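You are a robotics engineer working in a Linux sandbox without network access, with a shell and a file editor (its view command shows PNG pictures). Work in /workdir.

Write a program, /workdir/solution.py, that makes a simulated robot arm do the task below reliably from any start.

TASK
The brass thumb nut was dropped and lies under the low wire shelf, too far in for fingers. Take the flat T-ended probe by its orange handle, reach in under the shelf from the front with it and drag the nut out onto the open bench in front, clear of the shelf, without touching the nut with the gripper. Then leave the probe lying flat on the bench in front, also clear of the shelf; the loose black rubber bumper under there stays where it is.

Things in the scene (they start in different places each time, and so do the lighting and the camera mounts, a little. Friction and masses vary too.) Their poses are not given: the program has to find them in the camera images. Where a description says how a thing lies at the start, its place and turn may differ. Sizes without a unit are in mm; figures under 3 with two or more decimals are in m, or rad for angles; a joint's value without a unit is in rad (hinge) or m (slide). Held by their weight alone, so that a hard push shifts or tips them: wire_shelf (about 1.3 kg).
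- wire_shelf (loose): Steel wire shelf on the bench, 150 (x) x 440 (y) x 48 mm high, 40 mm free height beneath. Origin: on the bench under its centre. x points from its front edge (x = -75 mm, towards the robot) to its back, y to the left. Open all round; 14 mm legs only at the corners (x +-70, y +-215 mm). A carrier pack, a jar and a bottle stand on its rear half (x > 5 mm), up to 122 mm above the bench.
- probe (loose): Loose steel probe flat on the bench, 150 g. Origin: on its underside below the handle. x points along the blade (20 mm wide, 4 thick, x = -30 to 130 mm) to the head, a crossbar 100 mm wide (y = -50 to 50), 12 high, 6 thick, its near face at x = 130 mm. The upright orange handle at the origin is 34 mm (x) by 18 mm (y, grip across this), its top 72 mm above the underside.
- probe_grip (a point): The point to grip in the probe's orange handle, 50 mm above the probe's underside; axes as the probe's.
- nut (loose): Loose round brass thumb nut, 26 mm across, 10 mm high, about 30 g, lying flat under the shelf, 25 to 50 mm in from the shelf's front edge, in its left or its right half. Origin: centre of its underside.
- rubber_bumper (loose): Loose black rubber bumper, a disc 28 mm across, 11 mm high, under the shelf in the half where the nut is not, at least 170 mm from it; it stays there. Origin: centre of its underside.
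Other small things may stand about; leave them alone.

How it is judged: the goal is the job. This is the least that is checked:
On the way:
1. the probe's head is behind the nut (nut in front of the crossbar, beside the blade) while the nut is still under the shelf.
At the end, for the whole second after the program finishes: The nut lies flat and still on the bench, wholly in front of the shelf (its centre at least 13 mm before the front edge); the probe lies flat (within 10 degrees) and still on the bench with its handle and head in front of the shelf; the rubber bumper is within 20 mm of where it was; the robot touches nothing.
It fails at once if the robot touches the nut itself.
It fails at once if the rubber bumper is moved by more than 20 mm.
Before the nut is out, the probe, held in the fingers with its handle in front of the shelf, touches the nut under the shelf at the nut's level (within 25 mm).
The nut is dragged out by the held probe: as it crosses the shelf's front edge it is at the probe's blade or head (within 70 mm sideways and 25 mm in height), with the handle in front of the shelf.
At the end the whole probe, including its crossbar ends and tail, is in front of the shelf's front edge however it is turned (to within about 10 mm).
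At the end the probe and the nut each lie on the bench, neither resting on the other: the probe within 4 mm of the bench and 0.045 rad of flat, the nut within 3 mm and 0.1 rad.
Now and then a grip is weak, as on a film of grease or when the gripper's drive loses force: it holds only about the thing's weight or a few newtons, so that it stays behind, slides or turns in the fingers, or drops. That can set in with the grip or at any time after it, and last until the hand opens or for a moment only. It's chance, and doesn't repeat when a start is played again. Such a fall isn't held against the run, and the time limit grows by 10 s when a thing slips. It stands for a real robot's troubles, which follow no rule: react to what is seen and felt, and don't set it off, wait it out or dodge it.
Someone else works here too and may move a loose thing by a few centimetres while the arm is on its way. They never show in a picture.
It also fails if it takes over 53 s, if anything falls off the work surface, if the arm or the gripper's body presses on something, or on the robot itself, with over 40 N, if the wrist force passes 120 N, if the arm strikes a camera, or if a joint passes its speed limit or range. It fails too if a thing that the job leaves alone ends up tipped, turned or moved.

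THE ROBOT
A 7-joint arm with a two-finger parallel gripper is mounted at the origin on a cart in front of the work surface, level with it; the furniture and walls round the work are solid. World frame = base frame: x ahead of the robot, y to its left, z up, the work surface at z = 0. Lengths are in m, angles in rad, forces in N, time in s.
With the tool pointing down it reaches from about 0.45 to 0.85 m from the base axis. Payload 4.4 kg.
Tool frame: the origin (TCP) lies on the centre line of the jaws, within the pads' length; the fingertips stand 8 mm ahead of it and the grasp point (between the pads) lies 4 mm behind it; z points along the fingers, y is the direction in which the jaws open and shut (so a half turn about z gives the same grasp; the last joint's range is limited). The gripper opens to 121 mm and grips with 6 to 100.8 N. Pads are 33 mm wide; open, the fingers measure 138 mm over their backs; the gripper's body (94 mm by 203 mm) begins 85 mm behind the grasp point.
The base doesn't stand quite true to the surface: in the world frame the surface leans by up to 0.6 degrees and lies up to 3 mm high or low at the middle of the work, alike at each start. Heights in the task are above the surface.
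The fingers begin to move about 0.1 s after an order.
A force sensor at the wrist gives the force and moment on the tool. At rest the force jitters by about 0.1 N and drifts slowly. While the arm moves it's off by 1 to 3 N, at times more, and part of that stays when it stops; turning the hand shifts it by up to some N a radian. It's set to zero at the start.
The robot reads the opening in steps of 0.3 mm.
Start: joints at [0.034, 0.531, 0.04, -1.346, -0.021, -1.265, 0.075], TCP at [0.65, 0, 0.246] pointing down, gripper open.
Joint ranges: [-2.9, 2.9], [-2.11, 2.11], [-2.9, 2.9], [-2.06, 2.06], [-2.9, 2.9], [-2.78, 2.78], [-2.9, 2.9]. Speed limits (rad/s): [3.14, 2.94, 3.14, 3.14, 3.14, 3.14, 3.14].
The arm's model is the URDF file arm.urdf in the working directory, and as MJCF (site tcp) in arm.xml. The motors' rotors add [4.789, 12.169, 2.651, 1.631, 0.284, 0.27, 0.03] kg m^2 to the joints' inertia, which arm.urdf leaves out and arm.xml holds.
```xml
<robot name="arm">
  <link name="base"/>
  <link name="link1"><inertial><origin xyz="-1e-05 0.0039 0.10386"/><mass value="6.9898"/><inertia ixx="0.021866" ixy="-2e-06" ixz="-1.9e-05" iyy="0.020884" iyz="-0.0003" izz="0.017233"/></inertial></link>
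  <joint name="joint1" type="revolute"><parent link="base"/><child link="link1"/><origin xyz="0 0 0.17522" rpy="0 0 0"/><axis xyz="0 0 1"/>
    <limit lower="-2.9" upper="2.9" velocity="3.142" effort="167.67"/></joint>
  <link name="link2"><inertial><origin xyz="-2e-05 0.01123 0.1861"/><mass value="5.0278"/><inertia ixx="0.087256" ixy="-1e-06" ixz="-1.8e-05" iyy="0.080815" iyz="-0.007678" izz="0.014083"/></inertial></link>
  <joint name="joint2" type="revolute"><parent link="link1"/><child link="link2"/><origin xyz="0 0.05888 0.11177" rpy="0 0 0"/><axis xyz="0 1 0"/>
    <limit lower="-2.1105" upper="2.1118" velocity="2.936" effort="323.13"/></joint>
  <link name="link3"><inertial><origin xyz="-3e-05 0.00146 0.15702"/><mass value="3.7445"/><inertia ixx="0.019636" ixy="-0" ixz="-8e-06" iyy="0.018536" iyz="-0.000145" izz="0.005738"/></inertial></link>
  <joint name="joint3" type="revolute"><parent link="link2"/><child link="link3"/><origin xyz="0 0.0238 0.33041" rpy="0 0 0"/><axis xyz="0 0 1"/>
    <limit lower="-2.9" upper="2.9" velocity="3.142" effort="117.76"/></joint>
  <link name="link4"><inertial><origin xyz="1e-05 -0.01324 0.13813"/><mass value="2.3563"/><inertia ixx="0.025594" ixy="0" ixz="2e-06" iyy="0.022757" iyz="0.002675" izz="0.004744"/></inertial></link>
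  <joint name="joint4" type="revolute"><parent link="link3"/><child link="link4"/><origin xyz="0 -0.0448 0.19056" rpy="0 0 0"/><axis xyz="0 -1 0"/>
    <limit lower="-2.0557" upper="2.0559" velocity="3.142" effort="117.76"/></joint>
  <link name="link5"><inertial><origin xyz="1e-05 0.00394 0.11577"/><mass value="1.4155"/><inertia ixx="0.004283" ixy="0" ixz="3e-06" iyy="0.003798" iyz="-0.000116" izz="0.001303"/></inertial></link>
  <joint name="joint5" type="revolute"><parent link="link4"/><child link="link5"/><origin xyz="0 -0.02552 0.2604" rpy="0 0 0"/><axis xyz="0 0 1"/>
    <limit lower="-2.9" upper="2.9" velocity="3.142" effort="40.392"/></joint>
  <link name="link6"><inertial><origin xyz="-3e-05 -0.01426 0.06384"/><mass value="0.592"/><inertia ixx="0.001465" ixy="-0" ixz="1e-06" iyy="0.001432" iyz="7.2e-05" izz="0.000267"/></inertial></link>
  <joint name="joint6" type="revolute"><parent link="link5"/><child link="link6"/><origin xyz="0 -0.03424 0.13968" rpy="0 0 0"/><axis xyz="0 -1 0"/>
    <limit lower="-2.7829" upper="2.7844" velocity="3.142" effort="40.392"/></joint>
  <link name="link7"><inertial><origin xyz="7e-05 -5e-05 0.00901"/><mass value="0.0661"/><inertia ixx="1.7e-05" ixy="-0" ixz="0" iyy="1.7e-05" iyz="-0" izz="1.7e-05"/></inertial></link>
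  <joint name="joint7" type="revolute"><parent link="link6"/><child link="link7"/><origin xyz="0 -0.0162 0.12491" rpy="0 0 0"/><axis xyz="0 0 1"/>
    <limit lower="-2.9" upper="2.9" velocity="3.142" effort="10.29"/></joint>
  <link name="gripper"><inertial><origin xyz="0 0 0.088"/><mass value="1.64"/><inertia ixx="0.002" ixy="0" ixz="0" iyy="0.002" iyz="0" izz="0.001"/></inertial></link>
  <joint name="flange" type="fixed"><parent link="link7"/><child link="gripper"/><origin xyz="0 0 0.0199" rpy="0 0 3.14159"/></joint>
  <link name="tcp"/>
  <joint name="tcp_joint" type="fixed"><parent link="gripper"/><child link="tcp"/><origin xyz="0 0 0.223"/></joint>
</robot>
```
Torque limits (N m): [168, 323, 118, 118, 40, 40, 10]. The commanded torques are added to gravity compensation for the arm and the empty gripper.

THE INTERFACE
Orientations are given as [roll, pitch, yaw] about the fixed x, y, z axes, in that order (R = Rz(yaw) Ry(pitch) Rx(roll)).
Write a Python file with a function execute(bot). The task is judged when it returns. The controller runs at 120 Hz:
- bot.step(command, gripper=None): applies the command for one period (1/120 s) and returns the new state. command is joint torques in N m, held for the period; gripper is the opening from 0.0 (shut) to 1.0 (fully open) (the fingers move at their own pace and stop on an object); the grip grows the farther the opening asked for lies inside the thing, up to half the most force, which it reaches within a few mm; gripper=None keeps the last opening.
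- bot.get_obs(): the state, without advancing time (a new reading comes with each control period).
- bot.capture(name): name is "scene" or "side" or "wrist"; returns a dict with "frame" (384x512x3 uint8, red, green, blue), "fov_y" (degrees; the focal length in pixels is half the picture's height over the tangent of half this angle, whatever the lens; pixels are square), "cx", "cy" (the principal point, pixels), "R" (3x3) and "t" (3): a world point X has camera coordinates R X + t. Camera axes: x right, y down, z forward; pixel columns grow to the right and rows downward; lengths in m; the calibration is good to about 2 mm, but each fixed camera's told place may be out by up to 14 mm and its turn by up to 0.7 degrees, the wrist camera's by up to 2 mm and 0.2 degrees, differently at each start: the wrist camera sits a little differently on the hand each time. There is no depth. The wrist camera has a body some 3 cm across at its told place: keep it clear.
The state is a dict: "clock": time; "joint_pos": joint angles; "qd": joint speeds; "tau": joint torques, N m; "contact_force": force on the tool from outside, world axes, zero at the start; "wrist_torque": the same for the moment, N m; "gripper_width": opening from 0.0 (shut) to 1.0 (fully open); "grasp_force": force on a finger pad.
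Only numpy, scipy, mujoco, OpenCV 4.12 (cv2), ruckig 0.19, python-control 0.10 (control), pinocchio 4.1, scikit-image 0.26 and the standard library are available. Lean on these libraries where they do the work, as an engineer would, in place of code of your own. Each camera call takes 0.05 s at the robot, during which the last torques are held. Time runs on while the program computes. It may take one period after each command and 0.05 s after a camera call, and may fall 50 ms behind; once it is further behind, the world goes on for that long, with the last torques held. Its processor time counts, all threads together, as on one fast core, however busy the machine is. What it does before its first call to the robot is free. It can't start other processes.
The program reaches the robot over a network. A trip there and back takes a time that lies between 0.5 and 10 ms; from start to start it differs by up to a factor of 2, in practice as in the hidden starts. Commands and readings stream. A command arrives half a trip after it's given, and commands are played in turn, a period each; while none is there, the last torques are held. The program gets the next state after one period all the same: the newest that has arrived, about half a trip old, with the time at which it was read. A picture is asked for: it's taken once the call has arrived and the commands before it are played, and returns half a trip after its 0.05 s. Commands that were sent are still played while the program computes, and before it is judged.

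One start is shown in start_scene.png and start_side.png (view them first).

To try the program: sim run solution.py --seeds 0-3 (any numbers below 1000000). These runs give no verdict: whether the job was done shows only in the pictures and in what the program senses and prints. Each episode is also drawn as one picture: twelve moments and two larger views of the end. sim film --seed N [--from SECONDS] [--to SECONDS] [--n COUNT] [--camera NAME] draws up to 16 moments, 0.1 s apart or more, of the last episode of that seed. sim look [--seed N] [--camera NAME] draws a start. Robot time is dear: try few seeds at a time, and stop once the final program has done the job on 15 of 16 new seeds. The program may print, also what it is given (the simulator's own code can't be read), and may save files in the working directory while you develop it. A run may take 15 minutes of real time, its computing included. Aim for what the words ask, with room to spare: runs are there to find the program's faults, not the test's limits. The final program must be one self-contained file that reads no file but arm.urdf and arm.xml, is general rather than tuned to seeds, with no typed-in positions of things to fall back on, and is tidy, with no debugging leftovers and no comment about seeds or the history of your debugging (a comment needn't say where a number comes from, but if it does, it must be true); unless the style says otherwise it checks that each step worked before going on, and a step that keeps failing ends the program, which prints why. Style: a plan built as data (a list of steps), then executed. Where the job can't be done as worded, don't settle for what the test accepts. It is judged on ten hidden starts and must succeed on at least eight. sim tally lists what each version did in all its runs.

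View /workdir/start_scene.png

View /workdir/start_side.png

```bash
cd /workdir; ls -la; cat arm.xml; sim --help; nproc
```

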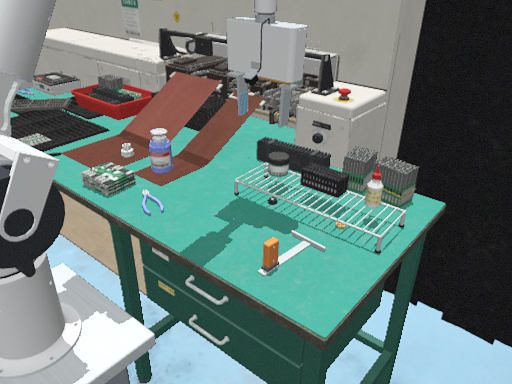

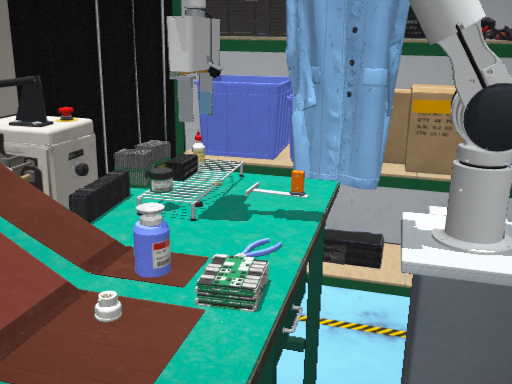

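```text
total 660
drwxr-xr-x  3 agent agent   4096 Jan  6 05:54 .
drwxr-xr-x 23 root  root    4096 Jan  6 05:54 ..
-rw-r--r--  1 agent agent   3484 Jan  1  1970 arm.urdf
-rw-r--r--  1 agent agent   2417 Jan  1  1970 arm.xml
drwxr-xr-x  2 agent agent   4096 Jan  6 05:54 pics
-rw-r--r--  1 agent agent 345259 Jan  1  1970 start_scene.png
-rw-r--r--  1 agent agent 304114 Jan  1  1970 start_side.png
<mujoco model="arm">
  <compiler angle="radian" eulerseq="XYZ"/>
  <worldbody>
    <body name="link1" pos="0 0 0.17522" euler="0 0 0">
      <joint name="joint1" axis="0 0 1" range="-2.9 2.9" armature="4.79"/>
      <inertial pos="-1e-05 0.0039 0.10386" mass="6.9898" fullinertia="0.021866 0.020884 0.017233 -2e-06 -1.9e-05 -0.0003"/>
      <body name="link2" pos="0 0.05888 0.11177" euler="0 0 0">
        <joint name="joint2" axis="0 1 0" range="-2.1105 2.1118" armature="12.2"/>
        <inertial pos="-2e-05 0.01123 0.1861" mass="5.0278" fullinertia="0.087256 0.080815 0.014083 -1e-06 -1.8e-05 -0.007678"/>
        <body name="link3" pos="0 0.0238 0.33041" euler="0 0 0">
          <joint name="joint3" axis="0 0 1" range="-2.9 2.9" armature="2.65"/>
          <inertial pos="-3e-05 0.00146 0.15702" mass="3.7445" fullinertia="0.019636 0.018536 0.005738 -0 -8e-06 -0.000145"/>
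          <body name="link4" pos="0 -0.0448 0.19056" euler="0 0 0">
            <joint name="joint4" axis="0 -1 0" range="-2.0557 2.0559" armature="1.63"/>
            <inertial pos="1e-05 -0.01324 0.13813" mass="2.3563" fullinertia="0.025594 0.022757 0.004744 0 2e-06 0.002675"/>
            <body name="link5" pos="0 -0.02552 0.2604" euler="0 0 0">
              <joint name="joint5" axis="0 0 1" range="-2.9 2.9" armature="0.284"/>
              <inertial pos="1e-05 0.00394 0.11577" mass="1.4155" fullinertia="0.004283 0.003798 0.001303 0 3e-06 -0.000116"/>
              <body name="link6" pos="0 -0.03424 0.13968" euler="0 0 0">
                <joint name="joint6" axis="0 -1 0" range="-2.7829 2.7844" armature="0.27"/>
                <inertial pos="-3e-05 -0.01426 0.06384" mass="0.592" fullinertia="0.001465 0.001432 0.000267 -0 1e-06 7.2e-05"/>
                <body name="link7" pos="0 -0.0162 0.12491" euler="0 0 0">
                  <joint name="joint7" axis="0 0 1" range="-2.9 2.9" armature="0.0303"/>
                  <inertial pos="7e-05 -5e-05 0.00901" mass="0.0661" fullinertia="1.7e-05 1.7e-05 1.7e-05 -0 0 -0"/>
                  <body name="gripper" pos="0 0 0.0199" euler="0 0 3.14159">
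                    <inertial pos="0 0 0.088" mass="1.64" diaginertia="0.002 0.002 0.001"/>
                    <site name="tcp" pos="0 0 0.223"/>
                  </body>
                </body>
              </body>
            </body>
          </body>
        </body>
      </body>
    </body>
  </worldbody>
</mujoco>usage: sim [-h] {run,look,film,tally} ...

positional arguments:
  {run,look,film,tally}

options:
  -h, --help            show this help message and exit
4
```

```bash
cd /workdir; for c in run look film tally; do sim $c --help; done; for s in 0 1 2 3; do sim look --seed $s; done; sim look --seed 0 --camera wrist; ls pics; python -c "import sys;print(sys.version)"
```

```text
usage: sim run [-h] [--seeds SEEDS] [--film] program

positional arguments:
  program

options:
  -h, --help     show this help message and exit
  --seeds SEEDS
  --film
usage: sim look [-h] [--seed SEED] [--camera CAMERA]

options:
  -h, --help       show this help message and exit
  --seed SEED
  --camera CAMERA
usage: sim film [-h] [--seed SEED] [--from START] [--to STOP] [--n N]
                [--camera CAMERA]

options:
  -h, --help       show this help message and exit
  --seed SEED
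  --from START
  --to STOP
  --n N
  --camera CAMERA
usage: sim tally [-h] [program]

positional arguments:
  program

options:
  -h, --help  show this help message and exit
picture: /workdir/pics/look_1.png
picture: /workdir/pics/look_2.png
picture: /workdir/pics/look_3.png
picture: /workdir/pics/look_4.png
picture: /workdir/pics/look_5.png
look_1.png
look_2.png
look_3.png
look_4.png
look_5.png
3.13.15 (main, Aug  5 2026, 12:25:43) [GCC 15.3.0]
```

View /workdir/pics/look_1.png

View /workdir/pics/look_2.png

View /workdir/pics/look_5.png

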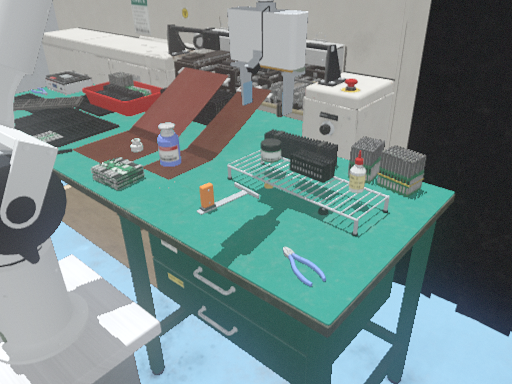

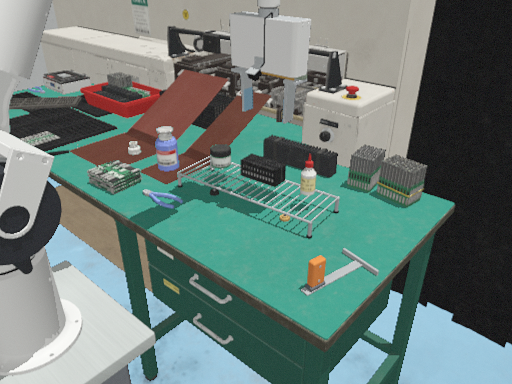

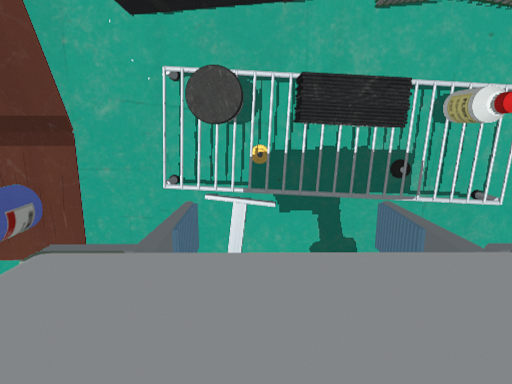

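```bash
cd /workdir; rm pics/*; for s in $(seq 0 11); do sim look --seed $s; sim look --seed $s --camera wrist; done >/tmp/l.txt; cat /tmp/l.txt | head -3
python -c "
import cv2,numpy as np
f=[l.split()[1] for l in open('/tmp/l.txt')]
for k,n in ((0,'scene'),(1,'wrist')):
    im=[cv2.imread(x) for x in f[k::2]]
    cv2.imwrite('/tmp/m_%s.png'%n,np.vstack([np.hstack(im[i:i+4]) for i in (0,4,8)]))
"
```

View /tmp/m_scene.png

View /tmp/m_wrist.png

```text
picture: /workdir/pics/look_6.png
picture: /workdir/pics/look_7.png
picture: /workdir/pics/look_8.png
```

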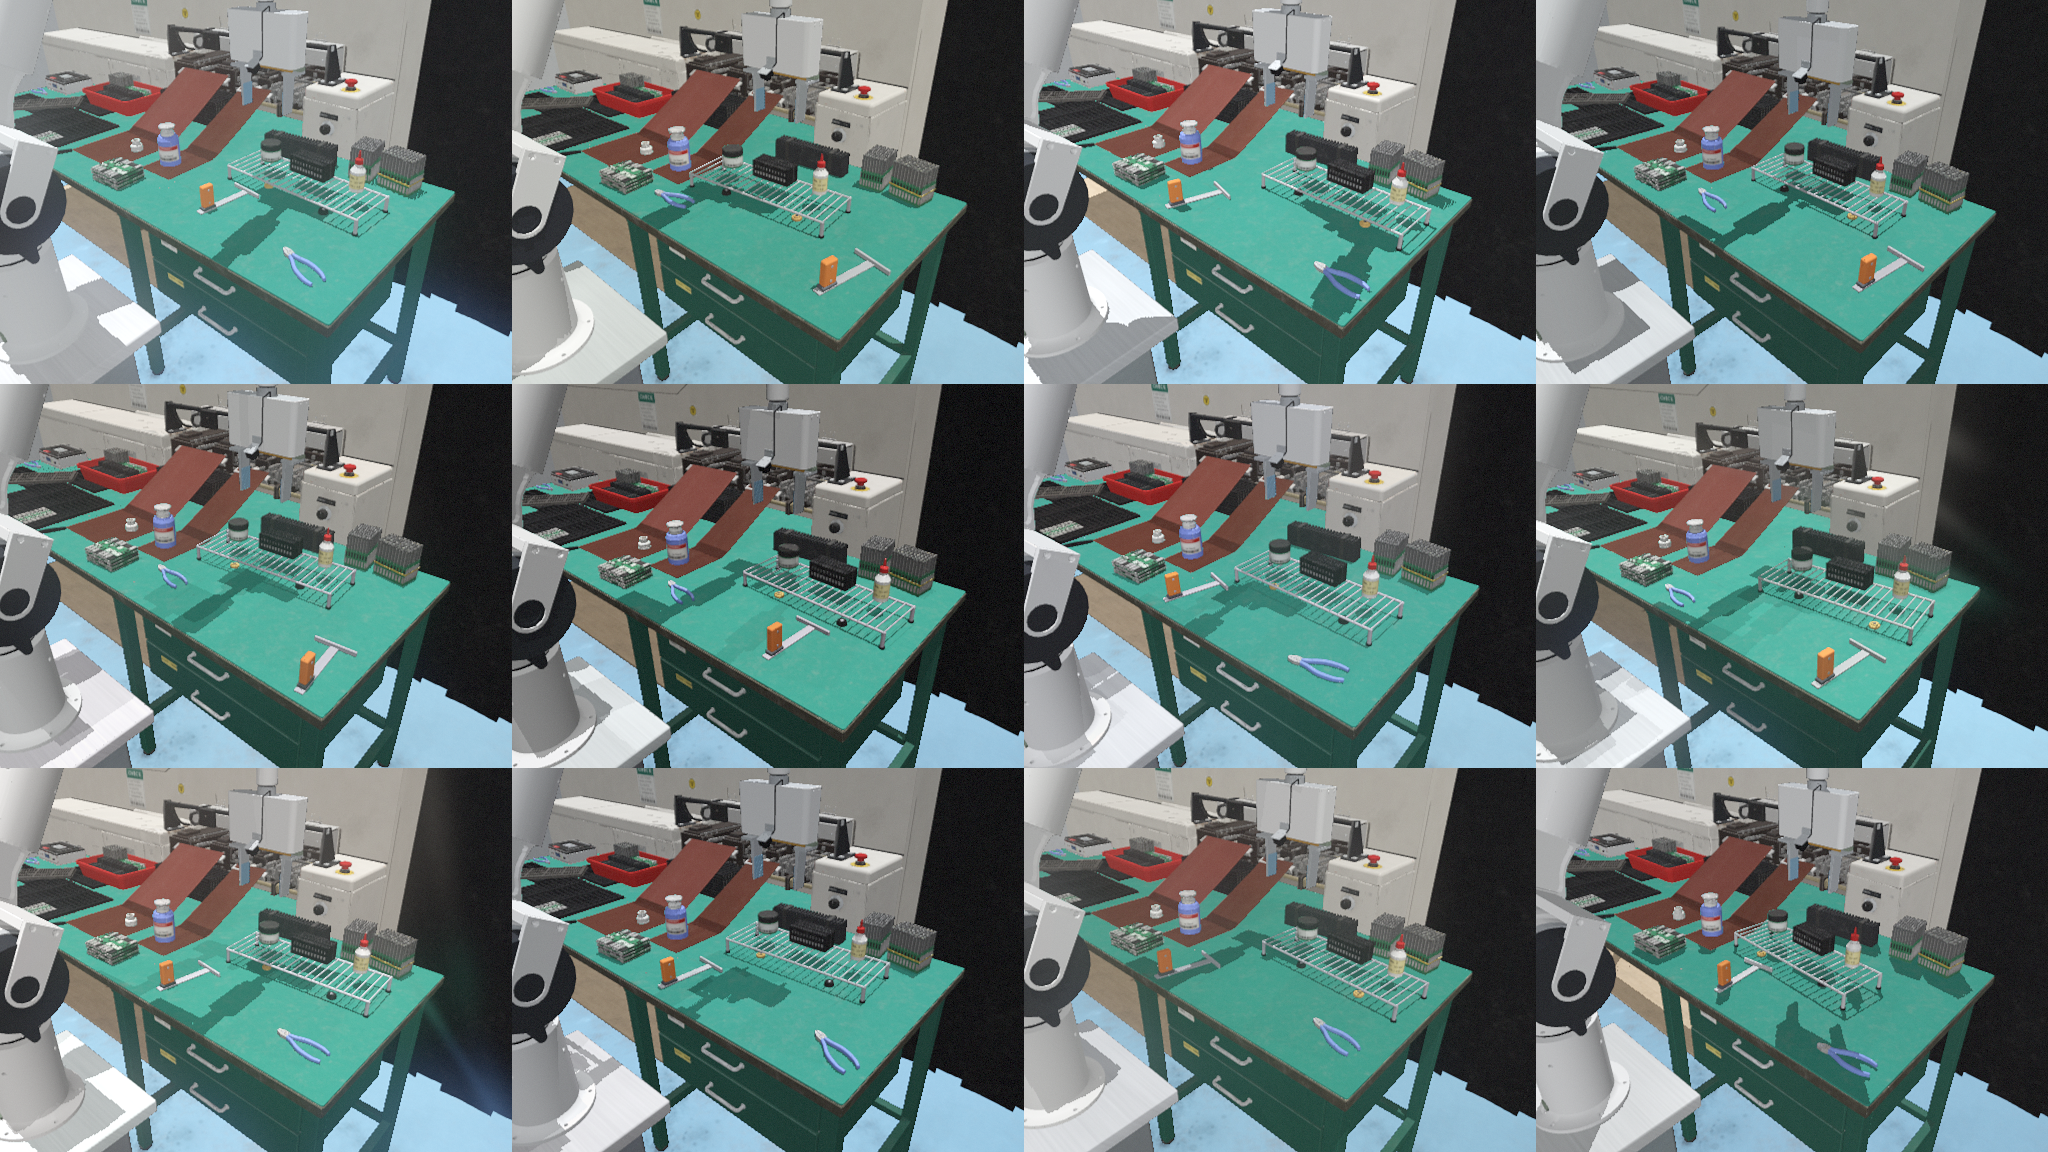

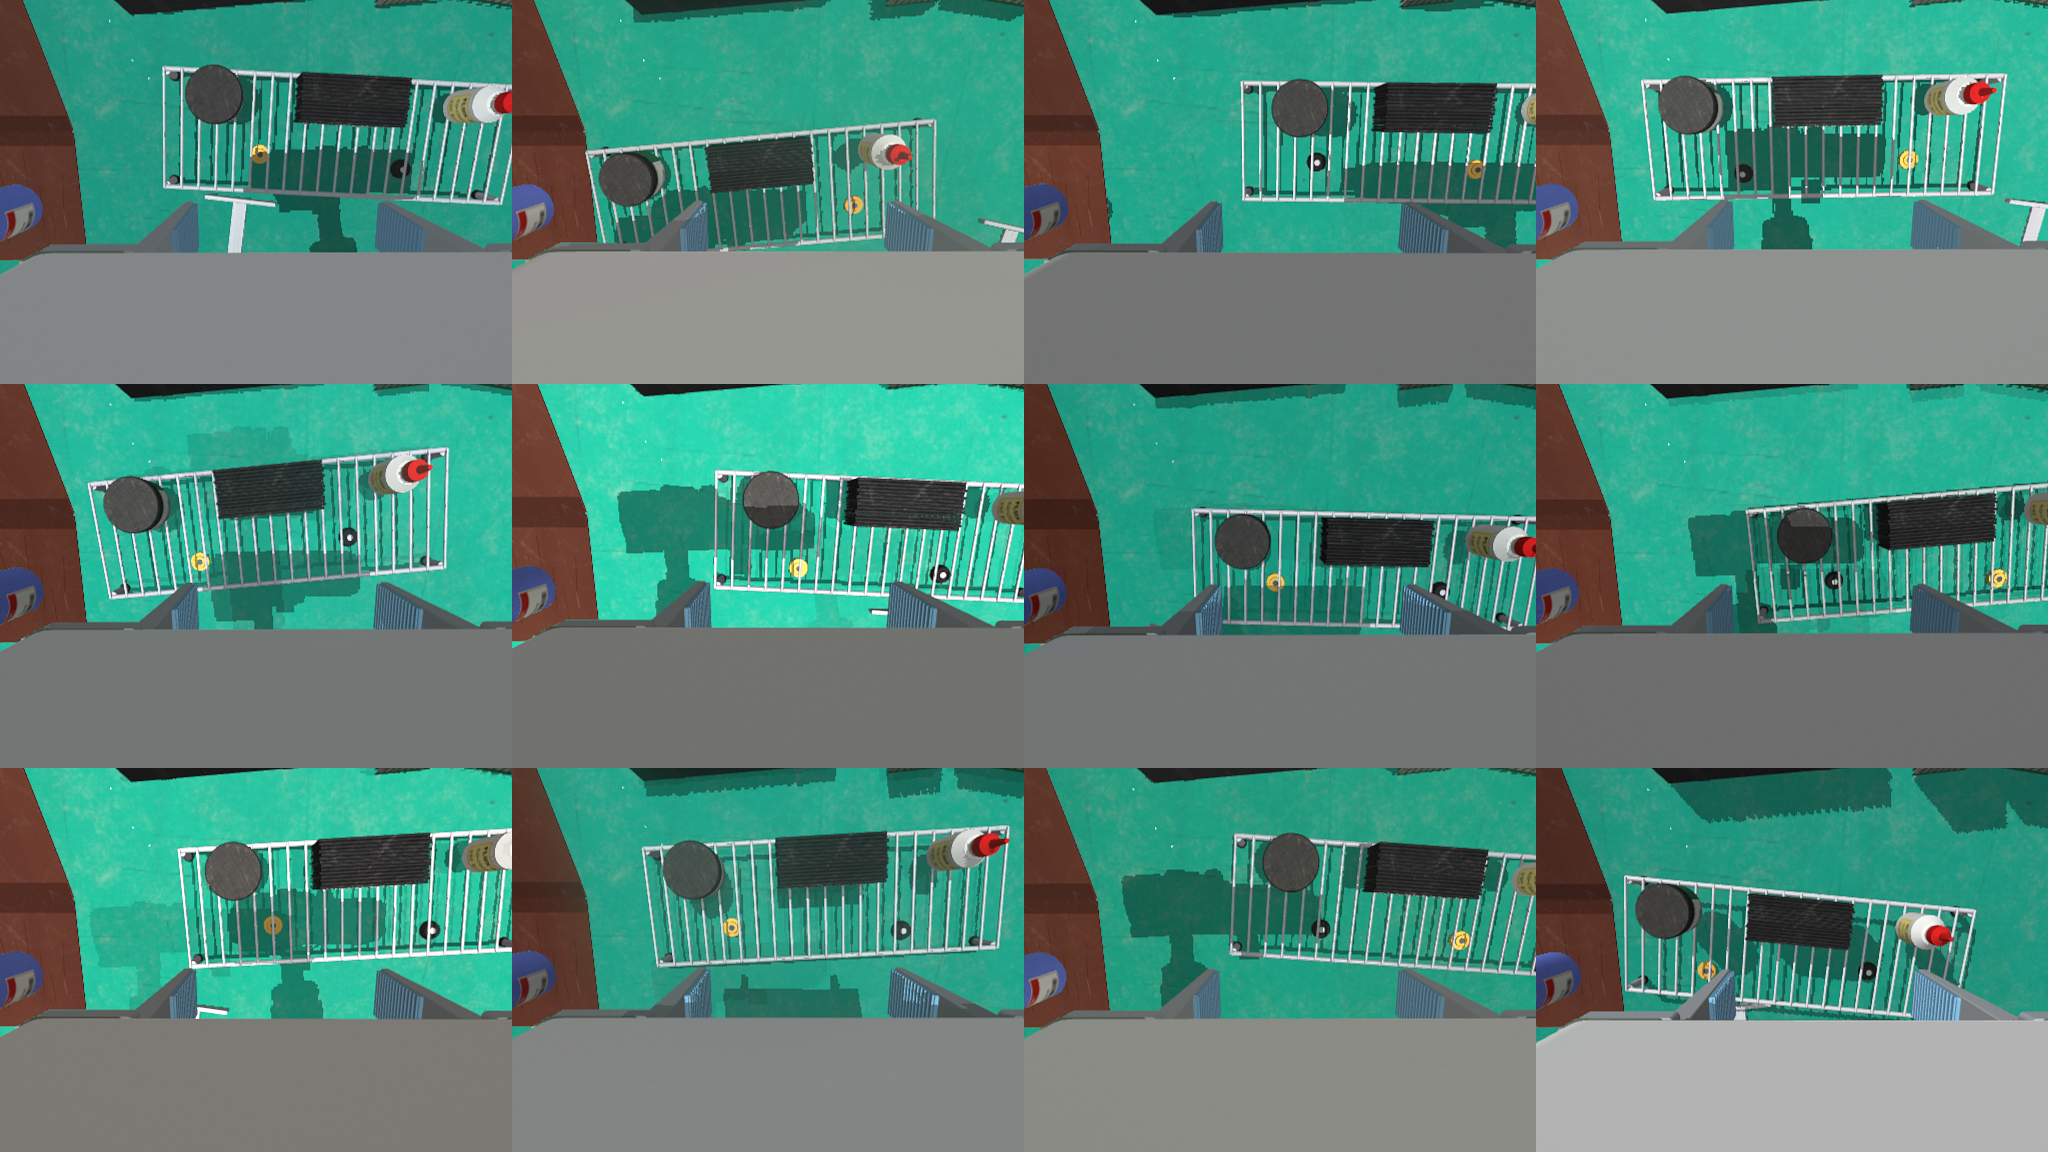

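```bash
mkdir -p /workdir/dev && cd /workdir && cat > dev/collect.py <<'E'
import numpy as np, mujoco, pickle, time, os
from scipy.spatial.transform import Rotation as Rot
DT=1/120
m=mujoco.MjModel.from_xml_path('arm.xml'); d=mujoco.MjData(m); m.opt.gravity[:]=0
def fk(q):
    d.qpos[:]=q; mujoco.mj_kinematics(m,d); mujoco.mj_comPos(m,d)
    J=np.zeros((6,7)); mujoco.mj_jacSite(m,d,J[:3],J[3:],0)
    return d.site_xpos[0].copy(), d.site_xmat[0].reshape(3,3).copy(), J
def execute(bot):
    o=bot.get_obs(); q0=np.array(o['joint_pos']); p0,R0,_=fk(q0); print(p0,R0.round(3),o)
    S=dict(q=q0.copy(),v=np.zeros(7),I=np.zeros(7),o=o); log=[]; caps=[]
    def tick(qd,vd,ad,g=None):
        o=S['o']; q=np.array(o['joint_pos']); v=np.array(o['qd'])
        e=qd-q; w=20
        S['I']+=e*DT*4
        d.qpos[:]=q; d.qvel[:]=vd; d.qacc[:]=ad+w*w*(e+S['I'])+2*.85*w*(vd-v)
        mujoco.mj_kinematics(m,d); mujoco.mj_comPos(m,d); mujoco.mj_comVel(m,d); t=np.zeros(7); mujoco.mj_rne(m,d,1,t); t+=m.dof_armature*d.qacc
        S['o']=bot.step(t,g); log.append(np.r_[o['clock'],qd,vd,q,v,t,o['contact_force'],ad])
    def ik(p,R,q):
        for i in range(50):
            pp,RR,J=fk(q); e=np.r_[p-pp,Rot.from_matrix(R@RR.T).as_rotvec()]
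            Ji=np.linalg.pinv(J); q=q+.5*Ji@e+.1*(np.eye(7)-Ji@J)@(q0-q)*(i<30)
        return q
    def go(p,yaw,T):
        R=Rot.from_euler('z',yaw).as_matrix()@R0
        a=S['q']; b=ik(np.array(p),R,a); print(p,b.round(2))
        n=int(T/DT)
        for i in range(1,n+1):
            s=i/n; tick(a+(b-a)*(10*s**3-15*s**4+6*s**5),(b-a)*(30*s**2-60*s**3+30*s**4)/T,(b-a)*(60*s-180*s**2+120*s**3)/T/T)
        S['q']=b
        for i in range(30): tick(b,0*b,0*b)
    def cap(n):
        c=bot.capture(n); c['name']=n; c['q']=np.array(bot.get_obs()['joint_pos']); caps.append(c)
        for i in range(6): tick(S['q'],np.zeros(7),np.zeros(7))
    for n in ('scene','side','wrist'): cap(n)
    c=caps[-1]; C=-np.array(c['R']).T@c['t']; print('cam in tool',R0.T@(C-p0),(R0.T@np.array(c['R']).T).round(3),c['fov_y'],c['cx'],c['cy'],list(c))
    for p in ([.60,-.1,.33],[.48,-.2,.28],[.48,.05,.28],[.55,.0,.14],[.55,-.2,.14]):
        go(p,0,1.3); cap('wrist')
    cap('scene')
    k=0
    while os.path.exists(f'dev/c{k}.pkl'): k+=1
    pickle.dump((caps,np.array(log)),open(f'dev/c{k}.pkl','wb'))
E
sim run dev/collect.py --seeds 0; ls dev
```

```text
seed 0: ran (10.05 s)
  peaks (forces smoothed over 0.04 s; joint_speed as a share of its limit): {'wrist_N': 1.62, 'joint_speed': 0.26}
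  printed:
    [6.49646681e-01 8.33977960e-05 2.45778535e-01] [[ 1.     0.    -0.001]
     [ 0.    -1.     0.   ]
     [-0.001 -0.    -1.   ]] {'clock': 0.0, 'joint_pos': array([ 0.03429709,  0.53187215,  0.04036459, -1.34648303, -0.02128086,
           -1.26500897,  0.07540271]), 'qd': array([-0.00343107, -0.00142233, -0.00282839, -0.0001111 ,  0.0016115 ,
            0.00525278,  0.00052036]), 'tau': array([ 5.94895928e-02, -4.61184579e+01, -2.07608949e+00,  1.67681793e+01,
           -1.02505793e+00,  4.64052156e-04,  5.54024744e-03]), 'contact_force': array([0., 0., 0.]), 'wrist_torque': array([-0.00347359, -0.00224685, -0.00522483]), 'grasp_force': 0.0, 'gripper_width': 0.9998513870541612}
    cam in tool [ 0.06701743 -0.02171786 -0.20395716] [[ 0.001 -0.979 -0.204]
     [ 1.     0.001 -0.001]
     [ 0.001 -0.204  0.979]] 61.61164598381782 255.7271174564897 190.01541700709828 ['frame', 'fov_y', 'cx', 'cy', 'R', 't', 'name', 'q']
    [0.6, -0.1, 0.33] [-0.11  0.42  0.01 -1.31 -0.   -1.41 -0.1 ]
    [0.48, -0.2, 0.28] [-0.24  0.3  -0.11 -1.63  0.03 -1.22 -0.35]
    [0.48, 0.05, 0.28] [ 0.18  0.21  0.01 -1.74 -0.   -1.19  0.18]
    [0.55, 0.0, 0.14] [ 0.08  0.47 -0.02 -1.76  0.01 -0.91  0.06]
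    [0.55, -0.2, 0.14] [-0.26  0.52 -0.03 -1.66  0.02 -0.96 -0.3 ]
seed 0 drawn, picture: /workdir/pics/film_1_0.png
1 run
c0.pkl
collect.py
```

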